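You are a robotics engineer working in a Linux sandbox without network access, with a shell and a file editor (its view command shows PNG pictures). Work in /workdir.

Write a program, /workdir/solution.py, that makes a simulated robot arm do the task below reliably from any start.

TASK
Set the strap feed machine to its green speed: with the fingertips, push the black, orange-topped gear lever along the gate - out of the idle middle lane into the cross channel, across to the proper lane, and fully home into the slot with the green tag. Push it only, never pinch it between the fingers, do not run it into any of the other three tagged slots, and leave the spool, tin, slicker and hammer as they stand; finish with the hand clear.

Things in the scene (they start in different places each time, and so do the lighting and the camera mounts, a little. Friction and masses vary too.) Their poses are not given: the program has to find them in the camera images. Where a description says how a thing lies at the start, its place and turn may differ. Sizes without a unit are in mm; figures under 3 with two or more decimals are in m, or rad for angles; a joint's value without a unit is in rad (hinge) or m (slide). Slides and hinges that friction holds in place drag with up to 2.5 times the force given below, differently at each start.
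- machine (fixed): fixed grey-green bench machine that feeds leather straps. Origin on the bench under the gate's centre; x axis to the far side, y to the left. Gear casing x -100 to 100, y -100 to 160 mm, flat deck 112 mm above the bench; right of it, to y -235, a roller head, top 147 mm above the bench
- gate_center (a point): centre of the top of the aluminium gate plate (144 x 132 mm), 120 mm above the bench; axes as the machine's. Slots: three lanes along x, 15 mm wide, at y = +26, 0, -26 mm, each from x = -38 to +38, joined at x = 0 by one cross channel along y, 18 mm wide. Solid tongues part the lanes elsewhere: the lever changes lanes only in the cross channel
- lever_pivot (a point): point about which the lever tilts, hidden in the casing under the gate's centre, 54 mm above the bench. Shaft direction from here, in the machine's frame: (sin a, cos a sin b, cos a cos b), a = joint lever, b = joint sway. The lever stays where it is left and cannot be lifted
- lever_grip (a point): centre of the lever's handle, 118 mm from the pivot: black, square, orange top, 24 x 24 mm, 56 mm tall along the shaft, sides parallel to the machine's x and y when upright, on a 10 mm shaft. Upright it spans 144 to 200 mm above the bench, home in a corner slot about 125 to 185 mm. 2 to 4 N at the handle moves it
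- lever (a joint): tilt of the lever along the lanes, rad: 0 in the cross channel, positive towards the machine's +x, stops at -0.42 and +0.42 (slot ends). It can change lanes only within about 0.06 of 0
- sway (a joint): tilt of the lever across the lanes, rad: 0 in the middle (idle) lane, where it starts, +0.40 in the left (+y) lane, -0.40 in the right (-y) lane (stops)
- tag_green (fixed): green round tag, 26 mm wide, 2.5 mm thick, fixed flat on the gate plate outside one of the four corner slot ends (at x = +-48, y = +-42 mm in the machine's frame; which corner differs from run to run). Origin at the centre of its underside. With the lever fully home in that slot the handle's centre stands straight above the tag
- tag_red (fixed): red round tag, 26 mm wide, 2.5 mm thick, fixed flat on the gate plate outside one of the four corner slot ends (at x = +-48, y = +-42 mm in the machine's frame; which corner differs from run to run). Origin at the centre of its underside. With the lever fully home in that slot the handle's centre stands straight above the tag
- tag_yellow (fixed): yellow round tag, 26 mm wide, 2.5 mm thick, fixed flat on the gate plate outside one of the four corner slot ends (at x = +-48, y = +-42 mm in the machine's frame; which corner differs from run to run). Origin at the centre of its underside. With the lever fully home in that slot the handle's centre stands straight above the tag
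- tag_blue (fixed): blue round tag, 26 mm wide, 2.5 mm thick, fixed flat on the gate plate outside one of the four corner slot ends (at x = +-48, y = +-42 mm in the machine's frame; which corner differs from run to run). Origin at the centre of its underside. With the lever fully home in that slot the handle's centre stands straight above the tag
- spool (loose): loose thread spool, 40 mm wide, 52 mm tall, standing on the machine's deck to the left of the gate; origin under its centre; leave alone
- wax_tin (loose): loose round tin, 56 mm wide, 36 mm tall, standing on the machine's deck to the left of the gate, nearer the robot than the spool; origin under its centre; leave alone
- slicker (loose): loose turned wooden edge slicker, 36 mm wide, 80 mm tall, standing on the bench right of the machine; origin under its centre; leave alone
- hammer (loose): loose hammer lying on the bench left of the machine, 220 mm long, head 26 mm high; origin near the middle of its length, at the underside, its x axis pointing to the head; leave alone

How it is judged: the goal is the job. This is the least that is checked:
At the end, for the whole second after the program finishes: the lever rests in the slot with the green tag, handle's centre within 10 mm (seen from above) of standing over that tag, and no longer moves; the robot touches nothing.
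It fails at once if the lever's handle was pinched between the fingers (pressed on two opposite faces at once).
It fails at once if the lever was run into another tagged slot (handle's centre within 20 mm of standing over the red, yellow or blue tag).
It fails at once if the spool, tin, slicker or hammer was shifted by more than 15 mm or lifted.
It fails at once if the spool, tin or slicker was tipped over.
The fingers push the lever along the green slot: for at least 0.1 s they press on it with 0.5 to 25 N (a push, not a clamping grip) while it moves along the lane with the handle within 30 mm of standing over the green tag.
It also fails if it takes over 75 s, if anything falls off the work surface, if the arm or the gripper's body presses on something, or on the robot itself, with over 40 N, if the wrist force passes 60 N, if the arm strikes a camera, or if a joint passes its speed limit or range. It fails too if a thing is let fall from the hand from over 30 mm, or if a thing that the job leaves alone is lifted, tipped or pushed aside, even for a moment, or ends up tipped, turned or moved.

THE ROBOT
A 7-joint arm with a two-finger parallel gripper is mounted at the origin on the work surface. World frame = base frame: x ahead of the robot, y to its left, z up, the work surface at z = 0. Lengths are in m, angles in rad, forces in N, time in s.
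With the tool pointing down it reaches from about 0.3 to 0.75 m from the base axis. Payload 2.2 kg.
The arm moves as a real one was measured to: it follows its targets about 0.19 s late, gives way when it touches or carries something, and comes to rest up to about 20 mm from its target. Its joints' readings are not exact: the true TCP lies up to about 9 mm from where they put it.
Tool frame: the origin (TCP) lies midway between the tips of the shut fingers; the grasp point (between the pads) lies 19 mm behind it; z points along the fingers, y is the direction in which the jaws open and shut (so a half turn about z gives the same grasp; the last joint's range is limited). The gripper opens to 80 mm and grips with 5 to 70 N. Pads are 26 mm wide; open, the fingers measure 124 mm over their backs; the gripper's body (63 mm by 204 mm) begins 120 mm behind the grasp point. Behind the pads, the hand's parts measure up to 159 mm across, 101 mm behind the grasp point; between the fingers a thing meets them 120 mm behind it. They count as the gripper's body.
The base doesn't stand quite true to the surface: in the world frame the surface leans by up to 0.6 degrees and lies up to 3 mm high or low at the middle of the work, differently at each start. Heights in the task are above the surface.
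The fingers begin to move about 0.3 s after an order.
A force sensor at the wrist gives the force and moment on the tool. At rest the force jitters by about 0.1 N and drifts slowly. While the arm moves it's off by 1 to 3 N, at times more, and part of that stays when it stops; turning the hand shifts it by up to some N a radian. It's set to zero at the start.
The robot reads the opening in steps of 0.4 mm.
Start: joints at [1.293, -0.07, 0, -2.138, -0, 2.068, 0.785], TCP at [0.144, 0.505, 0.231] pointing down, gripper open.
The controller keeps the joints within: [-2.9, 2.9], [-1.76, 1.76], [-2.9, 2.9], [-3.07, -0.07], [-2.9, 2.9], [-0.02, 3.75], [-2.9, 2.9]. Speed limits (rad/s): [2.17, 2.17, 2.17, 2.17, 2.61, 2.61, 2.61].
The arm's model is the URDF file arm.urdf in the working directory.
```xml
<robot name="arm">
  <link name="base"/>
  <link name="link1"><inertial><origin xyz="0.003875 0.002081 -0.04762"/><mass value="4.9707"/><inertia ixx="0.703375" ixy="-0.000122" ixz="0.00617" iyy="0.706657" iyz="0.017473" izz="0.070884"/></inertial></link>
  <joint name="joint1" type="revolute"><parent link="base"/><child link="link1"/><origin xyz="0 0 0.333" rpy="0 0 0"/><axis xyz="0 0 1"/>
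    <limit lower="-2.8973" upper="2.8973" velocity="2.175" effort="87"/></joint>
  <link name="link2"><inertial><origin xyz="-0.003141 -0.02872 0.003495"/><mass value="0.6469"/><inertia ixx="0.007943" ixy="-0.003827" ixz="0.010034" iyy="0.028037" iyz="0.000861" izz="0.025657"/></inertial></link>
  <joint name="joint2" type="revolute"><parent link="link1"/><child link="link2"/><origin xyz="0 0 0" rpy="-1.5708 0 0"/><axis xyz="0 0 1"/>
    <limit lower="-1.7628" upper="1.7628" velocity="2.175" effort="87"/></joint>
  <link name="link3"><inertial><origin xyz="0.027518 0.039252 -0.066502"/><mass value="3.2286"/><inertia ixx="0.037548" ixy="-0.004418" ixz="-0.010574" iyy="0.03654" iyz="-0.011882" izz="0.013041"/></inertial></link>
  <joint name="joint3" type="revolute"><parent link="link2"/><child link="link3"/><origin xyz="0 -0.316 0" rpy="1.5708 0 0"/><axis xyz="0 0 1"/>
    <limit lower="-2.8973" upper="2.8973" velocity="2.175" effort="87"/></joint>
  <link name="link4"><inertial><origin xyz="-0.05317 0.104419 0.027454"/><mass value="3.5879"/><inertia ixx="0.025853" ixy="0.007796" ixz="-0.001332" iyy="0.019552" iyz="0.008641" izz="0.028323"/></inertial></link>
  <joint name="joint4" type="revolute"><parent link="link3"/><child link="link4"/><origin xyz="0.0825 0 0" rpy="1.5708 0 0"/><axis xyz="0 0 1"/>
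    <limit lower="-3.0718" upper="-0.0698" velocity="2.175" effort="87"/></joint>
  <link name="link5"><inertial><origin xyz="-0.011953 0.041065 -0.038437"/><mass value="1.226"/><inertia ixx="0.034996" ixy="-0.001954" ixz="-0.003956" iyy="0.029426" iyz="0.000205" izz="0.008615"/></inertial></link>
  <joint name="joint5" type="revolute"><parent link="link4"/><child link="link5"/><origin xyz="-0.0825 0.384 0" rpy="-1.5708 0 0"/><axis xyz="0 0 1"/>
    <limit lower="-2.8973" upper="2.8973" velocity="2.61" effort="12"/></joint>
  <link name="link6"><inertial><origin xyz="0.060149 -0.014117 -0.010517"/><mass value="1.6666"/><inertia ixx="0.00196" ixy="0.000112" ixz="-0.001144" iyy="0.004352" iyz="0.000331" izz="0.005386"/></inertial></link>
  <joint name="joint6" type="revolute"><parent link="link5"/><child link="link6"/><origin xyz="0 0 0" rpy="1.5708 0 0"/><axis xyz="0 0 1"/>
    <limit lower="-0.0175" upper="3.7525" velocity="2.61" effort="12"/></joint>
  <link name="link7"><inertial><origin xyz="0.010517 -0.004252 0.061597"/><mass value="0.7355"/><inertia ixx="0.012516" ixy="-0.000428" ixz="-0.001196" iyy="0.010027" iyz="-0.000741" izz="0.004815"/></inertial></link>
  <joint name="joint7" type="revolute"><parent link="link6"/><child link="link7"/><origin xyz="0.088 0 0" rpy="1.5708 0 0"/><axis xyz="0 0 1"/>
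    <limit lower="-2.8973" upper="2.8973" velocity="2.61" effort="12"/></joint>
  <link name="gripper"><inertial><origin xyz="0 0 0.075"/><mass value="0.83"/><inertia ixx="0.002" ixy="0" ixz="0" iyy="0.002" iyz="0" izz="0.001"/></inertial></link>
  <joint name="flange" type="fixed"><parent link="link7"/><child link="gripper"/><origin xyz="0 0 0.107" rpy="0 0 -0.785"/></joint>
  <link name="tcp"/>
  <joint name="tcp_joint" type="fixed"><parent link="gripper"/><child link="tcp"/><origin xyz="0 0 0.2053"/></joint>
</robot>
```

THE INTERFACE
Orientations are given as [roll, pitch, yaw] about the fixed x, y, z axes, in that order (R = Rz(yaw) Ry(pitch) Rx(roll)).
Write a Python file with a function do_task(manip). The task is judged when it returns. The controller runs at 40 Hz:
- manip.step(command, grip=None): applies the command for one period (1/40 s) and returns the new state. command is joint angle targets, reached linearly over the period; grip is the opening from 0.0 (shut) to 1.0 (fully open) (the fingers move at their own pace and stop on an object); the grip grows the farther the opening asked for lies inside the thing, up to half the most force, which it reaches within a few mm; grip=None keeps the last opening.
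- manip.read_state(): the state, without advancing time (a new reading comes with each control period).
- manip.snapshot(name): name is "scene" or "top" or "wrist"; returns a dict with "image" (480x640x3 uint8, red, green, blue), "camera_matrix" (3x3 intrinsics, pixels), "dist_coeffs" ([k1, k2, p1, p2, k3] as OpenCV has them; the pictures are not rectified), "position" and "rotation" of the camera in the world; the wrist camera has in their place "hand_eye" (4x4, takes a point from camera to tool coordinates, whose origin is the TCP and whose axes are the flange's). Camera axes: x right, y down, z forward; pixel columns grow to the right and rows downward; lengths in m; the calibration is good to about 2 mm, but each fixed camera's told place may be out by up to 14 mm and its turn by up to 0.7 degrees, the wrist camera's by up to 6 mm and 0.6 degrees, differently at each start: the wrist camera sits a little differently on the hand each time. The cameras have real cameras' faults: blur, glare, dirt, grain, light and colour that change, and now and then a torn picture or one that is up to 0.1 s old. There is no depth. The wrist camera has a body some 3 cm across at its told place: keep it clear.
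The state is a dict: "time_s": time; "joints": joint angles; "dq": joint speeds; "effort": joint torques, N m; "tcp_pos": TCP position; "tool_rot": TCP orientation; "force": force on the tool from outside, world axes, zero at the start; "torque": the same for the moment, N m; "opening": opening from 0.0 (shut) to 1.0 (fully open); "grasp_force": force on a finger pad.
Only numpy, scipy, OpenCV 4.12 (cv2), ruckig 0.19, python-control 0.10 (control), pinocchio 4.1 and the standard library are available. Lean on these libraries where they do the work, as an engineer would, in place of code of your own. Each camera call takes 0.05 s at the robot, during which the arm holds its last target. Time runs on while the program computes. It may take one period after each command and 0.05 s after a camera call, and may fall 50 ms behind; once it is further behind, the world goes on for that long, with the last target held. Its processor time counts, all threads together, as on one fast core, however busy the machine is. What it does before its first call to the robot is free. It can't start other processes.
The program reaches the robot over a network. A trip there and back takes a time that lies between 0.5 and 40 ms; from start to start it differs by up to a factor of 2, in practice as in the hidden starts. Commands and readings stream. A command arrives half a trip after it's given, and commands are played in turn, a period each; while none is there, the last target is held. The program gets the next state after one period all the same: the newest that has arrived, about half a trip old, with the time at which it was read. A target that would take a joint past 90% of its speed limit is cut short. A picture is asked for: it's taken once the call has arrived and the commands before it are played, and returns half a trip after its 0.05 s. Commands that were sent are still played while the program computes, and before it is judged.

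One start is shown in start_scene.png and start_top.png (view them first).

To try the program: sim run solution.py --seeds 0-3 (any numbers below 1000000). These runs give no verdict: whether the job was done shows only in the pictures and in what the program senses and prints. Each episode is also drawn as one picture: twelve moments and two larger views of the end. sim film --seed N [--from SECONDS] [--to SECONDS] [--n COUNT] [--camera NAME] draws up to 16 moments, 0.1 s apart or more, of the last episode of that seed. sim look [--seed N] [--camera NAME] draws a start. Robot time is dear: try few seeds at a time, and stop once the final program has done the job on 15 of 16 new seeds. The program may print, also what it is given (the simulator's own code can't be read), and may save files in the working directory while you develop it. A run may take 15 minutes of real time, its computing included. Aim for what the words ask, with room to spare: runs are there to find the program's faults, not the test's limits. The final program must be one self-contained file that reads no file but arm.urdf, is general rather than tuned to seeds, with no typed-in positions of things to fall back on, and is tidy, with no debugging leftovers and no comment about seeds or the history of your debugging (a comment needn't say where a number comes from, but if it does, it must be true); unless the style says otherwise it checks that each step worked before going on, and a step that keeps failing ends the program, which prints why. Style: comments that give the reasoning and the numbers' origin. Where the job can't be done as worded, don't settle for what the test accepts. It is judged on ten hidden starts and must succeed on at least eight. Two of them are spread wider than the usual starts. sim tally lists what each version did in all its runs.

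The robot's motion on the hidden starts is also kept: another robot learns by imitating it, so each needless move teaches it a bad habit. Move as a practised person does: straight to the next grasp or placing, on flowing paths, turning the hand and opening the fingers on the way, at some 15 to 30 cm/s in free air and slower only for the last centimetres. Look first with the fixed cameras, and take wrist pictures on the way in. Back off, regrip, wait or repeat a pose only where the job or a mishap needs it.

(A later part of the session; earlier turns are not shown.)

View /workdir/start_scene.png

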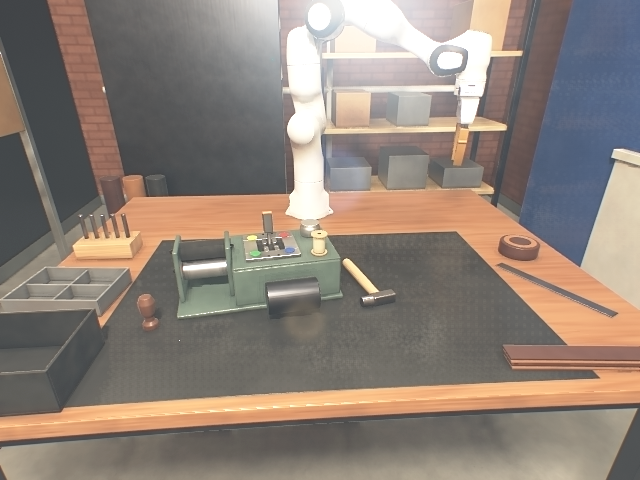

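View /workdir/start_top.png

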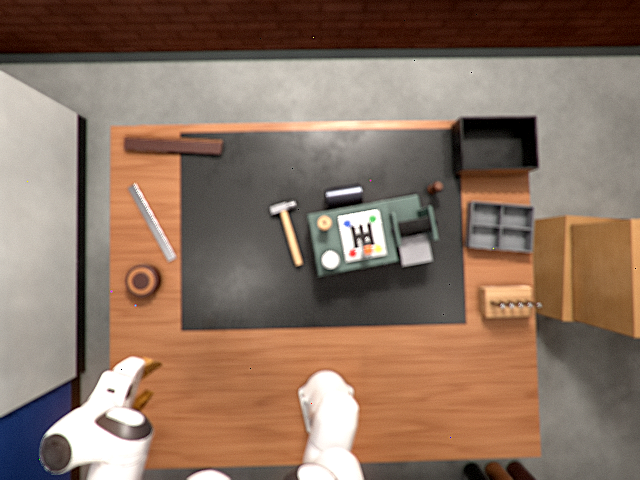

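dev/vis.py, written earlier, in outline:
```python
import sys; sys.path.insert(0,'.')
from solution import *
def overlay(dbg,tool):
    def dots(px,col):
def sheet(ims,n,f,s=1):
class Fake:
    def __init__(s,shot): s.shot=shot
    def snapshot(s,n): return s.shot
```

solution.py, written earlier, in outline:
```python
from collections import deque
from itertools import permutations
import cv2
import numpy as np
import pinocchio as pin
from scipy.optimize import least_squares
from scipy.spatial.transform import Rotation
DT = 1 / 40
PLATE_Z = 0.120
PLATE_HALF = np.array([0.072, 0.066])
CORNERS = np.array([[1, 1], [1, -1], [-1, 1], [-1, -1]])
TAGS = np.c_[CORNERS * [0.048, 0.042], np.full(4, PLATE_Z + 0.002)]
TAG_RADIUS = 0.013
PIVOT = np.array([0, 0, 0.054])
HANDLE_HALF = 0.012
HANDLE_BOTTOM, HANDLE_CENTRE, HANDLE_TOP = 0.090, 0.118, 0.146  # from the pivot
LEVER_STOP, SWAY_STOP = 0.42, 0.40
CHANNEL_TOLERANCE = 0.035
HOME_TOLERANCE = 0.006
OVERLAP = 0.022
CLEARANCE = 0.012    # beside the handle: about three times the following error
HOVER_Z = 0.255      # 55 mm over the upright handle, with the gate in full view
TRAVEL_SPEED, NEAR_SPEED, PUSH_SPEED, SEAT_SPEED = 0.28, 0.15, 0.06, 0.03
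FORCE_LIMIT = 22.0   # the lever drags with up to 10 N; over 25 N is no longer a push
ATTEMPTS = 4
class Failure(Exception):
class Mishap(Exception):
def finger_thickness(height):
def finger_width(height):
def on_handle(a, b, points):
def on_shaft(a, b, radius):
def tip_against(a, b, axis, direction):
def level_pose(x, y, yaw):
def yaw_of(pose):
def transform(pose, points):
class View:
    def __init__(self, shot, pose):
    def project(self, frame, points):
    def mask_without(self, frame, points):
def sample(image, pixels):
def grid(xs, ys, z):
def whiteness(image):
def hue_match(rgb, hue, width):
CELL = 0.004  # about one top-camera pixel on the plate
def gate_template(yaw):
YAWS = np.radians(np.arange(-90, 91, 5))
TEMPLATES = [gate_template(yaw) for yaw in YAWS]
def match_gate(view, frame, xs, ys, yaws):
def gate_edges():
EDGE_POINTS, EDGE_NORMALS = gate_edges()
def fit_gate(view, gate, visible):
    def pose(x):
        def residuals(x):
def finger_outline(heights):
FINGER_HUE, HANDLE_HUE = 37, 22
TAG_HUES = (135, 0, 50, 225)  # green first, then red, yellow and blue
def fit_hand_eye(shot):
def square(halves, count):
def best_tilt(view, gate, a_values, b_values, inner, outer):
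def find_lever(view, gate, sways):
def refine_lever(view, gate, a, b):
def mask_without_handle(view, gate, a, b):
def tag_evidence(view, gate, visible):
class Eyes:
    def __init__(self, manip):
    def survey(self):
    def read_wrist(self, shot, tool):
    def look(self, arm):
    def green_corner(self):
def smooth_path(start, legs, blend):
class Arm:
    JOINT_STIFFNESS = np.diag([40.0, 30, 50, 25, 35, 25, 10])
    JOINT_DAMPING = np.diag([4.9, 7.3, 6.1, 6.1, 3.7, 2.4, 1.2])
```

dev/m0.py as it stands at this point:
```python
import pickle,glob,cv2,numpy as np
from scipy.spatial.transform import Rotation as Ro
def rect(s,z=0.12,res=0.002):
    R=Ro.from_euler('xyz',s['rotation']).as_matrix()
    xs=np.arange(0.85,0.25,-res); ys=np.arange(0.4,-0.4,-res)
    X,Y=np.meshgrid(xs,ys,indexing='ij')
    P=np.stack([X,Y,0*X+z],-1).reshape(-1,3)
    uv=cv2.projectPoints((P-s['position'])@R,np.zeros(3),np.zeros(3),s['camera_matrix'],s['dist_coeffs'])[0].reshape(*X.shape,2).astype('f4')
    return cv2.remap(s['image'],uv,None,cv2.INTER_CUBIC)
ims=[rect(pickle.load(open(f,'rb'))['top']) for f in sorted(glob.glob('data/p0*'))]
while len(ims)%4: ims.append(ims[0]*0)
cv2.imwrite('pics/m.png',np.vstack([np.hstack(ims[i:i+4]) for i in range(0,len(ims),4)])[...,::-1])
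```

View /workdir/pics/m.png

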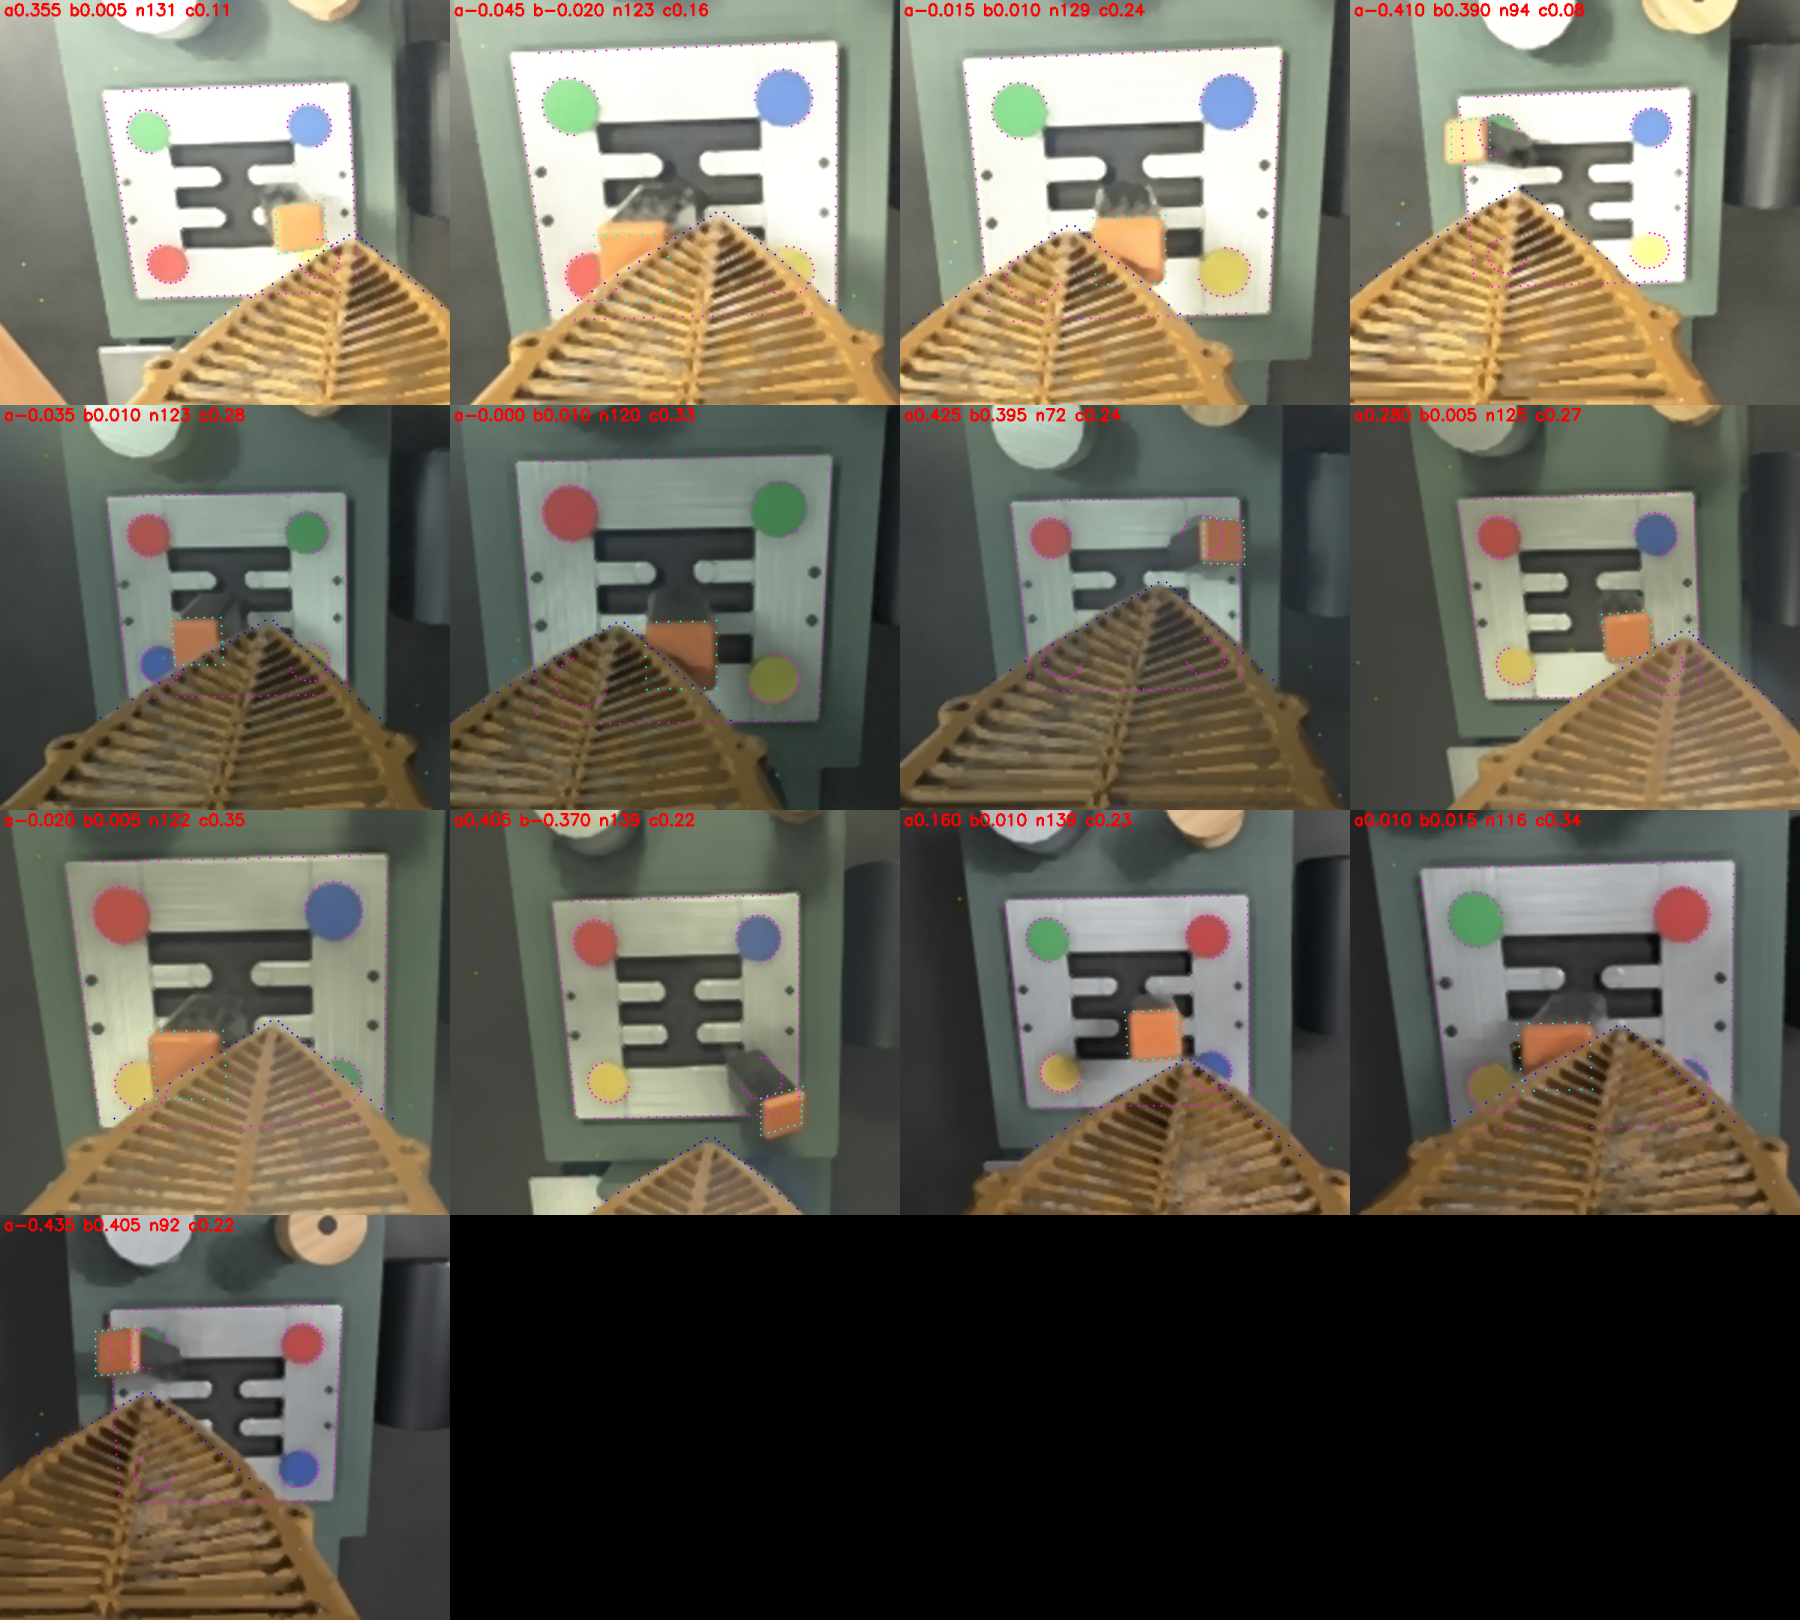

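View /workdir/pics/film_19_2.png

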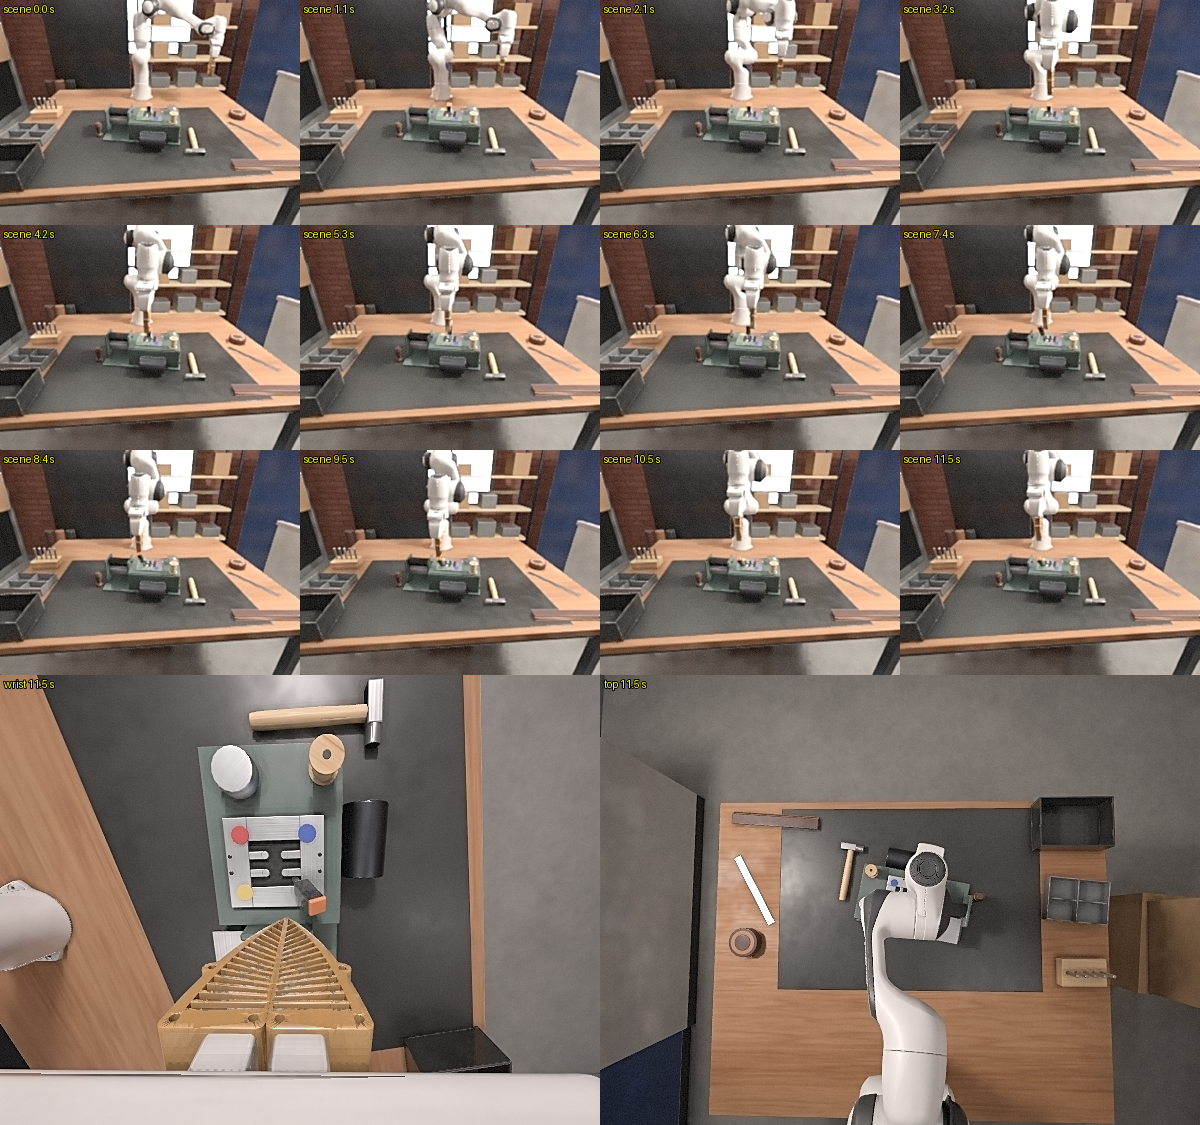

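```bash
cd /workdir; cat > dev/probe2.py <<'E'
import pickle
def do_task(m):
    pickle.dump([m.snapshot('wrist')['image'] for _ in range(60)],open('data/torn.pkl','wb'))
E
sim run dev/probe2.py --seeds 5 | head -2
cat > dev/a2.py <<'E'
import sys,pickle,glob; sys.path.insert(0,'dev')
from vis import *
import solution as S, itertools
np.set_printoptions(precision=2,suppress=True,linewidth=200)
I=pickle.load(open('data/torn.pkl','rb')); med=np.median(I,0)
d=np.array([np.abs(cv2.GaussianBlur(i/i.mean()*med.mean()-med,(0,0),1.5)).mean() for i in I]); print(d)
sheet([I[k] for k in np.argsort(-d)[:4]],2,'pics/m.png',.8)
shots=[pickle.load(open(f,'rb'))['looks'][0]['shot'] for f in glob.glob('data/r_*')]+[pickle.load(open(f,'rb'))['pics'][4][1] for f in ('data/p1_564_-93.pkl','data/p1_612_18.pkl')]
# silhouette thickness per height, given w=13
for w0,w1 in ((.013,0),(.012,.0),(.011,.03)):
  res=[]
  for t0,t1,t2 in itertools.product((0,.001,.002),np.arange(.26,.46,.02),(0,-.5,-1,-1.5)):
    tot=0;sh=[]
    for s in shots:
        told=pin.SE3(s['hand_eye']); v=s.setdefault('v',None) or View(s,told); s['v']=v
        if 'm' not in s: s['m']=hue_match(v.image,37,12)
        h=np.tile(np.linspace(.002,.065,30),2); sd=np.repeat([-1,1],30)
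        e=np.c_[w0+w1*h,sd*(t0+t1*h+t2*h*h),-h]; ax=np.arange(-.009,.0091,.0005); sf=grid(ax,ax,0).reshape(-1,3)
        px=v.project(pin.SE3.Identity(),e-sf[:,None]); inw=np.c_[-sd,np.full(60,1.2)]*.6
        c=(sample(s['m'],px+inw)-sample(s['m'],px-inw)).mean(1); tot+=c.max(); sh.append(sf[c.argmax(),:2]*1e3)
    res.append((tot,t0,t1,t2,np.array(sh).T))
  for r in sorted(res,key=lambda r:-r[0])[:3]: print(w0,w1,np.round(r[:4],3).tolist(),r[4].tolist())
for f in glob.glob('data/r_*'):
    for l in pickle.load(open(f,'rb'))['looks']:
        v=View(l['shot'],pin.SE3(l['tool']@l['he'])); g=pin.SE3(l['gate'])
        px=np.r_[v.project(g,on_handle(*l['abc'][:2],[0,.007,.146])),v.project(g,TAGS)][None]
        print(cv2.cvtColor(sample(v.image,px).astype('f4'),cv2.COLOR_RGB2HSV)[0].tolist().__repr__() and [(int(h),round(float(s),2),int(x)) for h,s,x in cv2.cvtColor(sample(v.image,px).astype('f4'),cv2.COLOR_RGB2HSV)[0]])
for f in sorted(glob.glob('data/p0*')):
    d=pickle.load(open(f,'rb'));o=[]
    for k in('top','top2','scene'):
        s=d[k]; v=View(s,pin.SE3(pin.rpy.rpyToMatrix(*s['rotation']),s['position']))
        g,sc=match_gate(v,pin.SE3.Identity(),np.arange(.22,.9,CELL),np.arange(-.56,.56,CELL),range(len(YAWS))); o+=[np.r_[g.translation[:2],yaw_of(g),sc]]
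    print(*o)
E
python3 dev/a2.py
```

View /workdir/pics/m.png

```text
seed 5: ran (6.12 s, 0.06 s of it while the program computed)
  peaks (forces smoothed over 0.04 s; joint_speed as a share of its limit): {'wrist_N': 0.06, 'joint_speed': 0.0}
[0.17 0.17 0.17 0.17 0.17 0.18 0.17 0.17 0.17 0.17 0.17 0.17 0.17 0.17 0.17 0.17 0.17 0.17 0.17 0.18 0.18 0.17 0.18 0.17 0.17 0.18 0.17 0.17 0.18 0.18 0.17 0.18 0.17 0.17 0.17 0.17 0.17 0.18 0.17
 0.18 0.17 0.17 0.17 0.17 0.17 0.17 0.17 0.17 0.18 0.17 0.18 0.17 0.17 0.18 0.17 0.17 0.17 0.17 0.17 0.17]
0.013 0 [0.943, 0.002, 0.44, 0.0] [[3.0000000000000115, 3.0000000000000115, 1.0000000000000095, 3.0000000000000115, 2.0000000000000107, 8.673617379884035e-15], [-2.4999999999999933, 3.500000000000012, 1.50000000000001, -0.9999999999999922, 3.500000000000012, -2.4999999999999933]]
0.013 0 [0.921, 0.001, 0.44, 0.0] [[2.500000000000011, 2.0000000000000107, 0.5000000000000091, 2.500000000000011, 1.50000000000001, -0.9999999999999922], [-2.4999999999999933, 3.500000000000012, 1.50000000000001, -1.4999999999999927, 3.0000000000000115, -2.4999999999999933]]
0.013 0 [0.903, 0.002, 0.42, 0.0] [[2.500000000000011, 2.0000000000000107, 0.5000000000000091, 2.500000000000011, 1.50000000000001, -0.9999999999999922], [-2.4999999999999933, 3.500000000000012, 2.0000000000000107, -0.9999999999999922, 3.0000000000000115, -2.4999999999999933]]
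0.012 0.0 [0.943, 0.002, 0.44, 0.0] [[2.0000000000000107, 2.0000000000000107, 8.673617379884035e-15, 2.0000000000000107, 1.0000000000000095, -0.9999999999999922], [-2.4999999999999933, 3.500000000000012, 1.50000000000001, -0.9999999999999922, 3.500000000000012, -2.4999999999999933]]
0.012 0.0 [0.921, 0.001, 0.44, 0.0] [[1.50000000000001, 1.0000000000000095, -0.4999999999999918, 1.50000000000001, 0.5000000000000091, -1.9999999999999931], [-2.4999999999999933, 3.500000000000012, 1.50000000000001, -1.4999999999999927, 3.0000000000000115, -2.4999999999999933]]
0.012 0.0 [0.903, 0.002, 0.42, 0.0] [[1.50000000000001, 1.0000000000000095, -0.4999999999999918, 1.50000000000001, 0.5000000000000091, -1.9999999999999931], [-2.4999999999999933, 3.500000000000012, 2.0000000000000107, -0.9999999999999922, 3.0000000000000115, -2.4999999999999933]]
0.011 0.03 [0.992, 0.002, 0.44, -0.5] [[1.50000000000001, 1.50000000000001, -0.4999999999999918, 1.50000000000001, 0.5000000000000091, -1.4999999999999927], [-2.4999999999999933, 3.0000000000000115, 1.50000000000001, -1.4999999999999927, 3.500000000000012, -2.4999999999999933]]
0.011 0.03 [0.974, 0.001, 0.44, -0.5] [[1.0000000000000095, 0.5000000000000091, -1.4999999999999927, 1.0000000000000095, -0.4999999999999918, -2.4999999999999933], [-2.4999999999999933, 3.0000000000000115, 1.50000000000001, -1.4999999999999927, 3.0000000000000115, -2.4999999999999933]]
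0.011 0.03 [0.971, 0.002, 0.42, 0.0] [[1.50000000000001, 1.50000000000001, -0.9999999999999922, 1.50000000000001, 0.5000000000000091, -1.4999999999999927], [-2.4999999999999933, 3.0000000000000115, 1.0000000000000095, -1.4999999999999927, 3.500000000000012, -2.4999999999999933]]
[(36, 0.49, 255), (216, 0.41, 243), (39, 0.51, 179), (120, 0.29, 242), (4, 0.53, 254)]
[(29, 0.59, 251), (218, 0.45, 234), (36, 0.47, 227), (120, 0.35, 230), (6, 0.57, 251)]
[(32, 0.51, 254), (218, 0.45, 235), (52, 0.55, 225), (125, 0.37, 226), (37, 0.64, 156)]
[(50, 0.33, 255), (217, 0.43, 239), (59, 0.38, 255), (66, 0.08, 117), (36, 0.46, 225)]
[(22, 0.55, 181), (133, 0.46, 134), (42, 0.45, 111), (2, 0.52, 172), (219, 0.56, 154)]
[(23, 0.57, 153), (132, 0.47, 127), (63, 0.53, 117), (0, 0.54, 159), (38, 0.48, 119)]
[(21, 0.53, 159), (23, 0.41, 184), (36, 0.36, 72), (1, 0.5, 171), (39, 0.24, 94)]
[(21, 0.63, 221), (0, 0.6, 188), (256, 0.19, 132), (132, 0.46, 162), (43, 0.56, 172)]
[(20, 0.63, 190), (0, 0.6, 184), (31, 0.61, 106), (131, 0.46, 158), (43, 0.56, 126)]
[(20, 0.61, 170), (359, 0.59, 182), (224, 0.59, 159), (0, 0.01, 71), (31, 0.37, 124)]
[(25, 0.62, 211), (219, 0.46, 140), (32, 0.46, 114), (5, 0.6, 174), (48, 0.55, 215)]
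[(24, 0.59, 207), (219, 0.46, 140), (32, 0.41, 166), (5, 0.6, 179), (48, 0.52, 220)]
[(25, 0.58, 219), (221, 0.37, 146), (120, 0.04, 68), (6, 0.6, 182), (48, 0.57, 215)]
[0.62 0.17 0.17 0.91] [0.62 0.17 0.17 0.9 ] [0.65 0.15 0.19 0.53]
[ 0.56 -0.04  0.41  0.87] [ 0.56 -0.04  0.41  0.87] [ 0.58 -0.04  0.44  0.61]
[ 0.52 -0.04 -0.5   0.83] [ 0.52 -0.04 -0.5   0.83] [ 0.49 -0.04 -0.47  0.63]
[ 0.57  0.02 -0.19  0.81] [ 0.57  0.02 -0.19  0.81] [ 0.56  0.02 -0.16  0.49]
[ 0.64 -0.06 -0.49  0.87] [ 0.64 -0.06 -0.49  0.87] [ 0.65 -0.1   1.04  0.41]
[ 0.64  0.05 -0.29  0.87] [ 0.64  0.05 -0.29  0.87] [ 0.63  0.05 -0.29  0.54]
[ 0.65  0.03 -0.43  0.9 ] [ 0.65  0.03 -0.43  0.9 ] [ 0.64  0.02 -0.4   0.66]
[0.56 0.1  0.09 0.9 ] [0.56 0.1  0.09 0.9 ] [0.54 0.11 0.1  0.59]
[0.59 0.25 0.06 0.86] [0.59 0.25 0.06 0.86] [0.62 0.24 0.08 0.56]
[ 0.61  0.05 -0.42  0.64] [ 0.61  0.05 -0.41  0.53] [ 0.62  0.04 -0.44  0.71]
[ 0.61  0.02 -0.01  0.81] [ 0.61  0.02 -0.    0.81] [0.59 0.01 0.   0.61]
[ 0.56 -0.09 -0.25  0.92] [ 0.56 -0.09 -0.25  0.92] [ 0.57 -0.09 -0.22  0.56]
```

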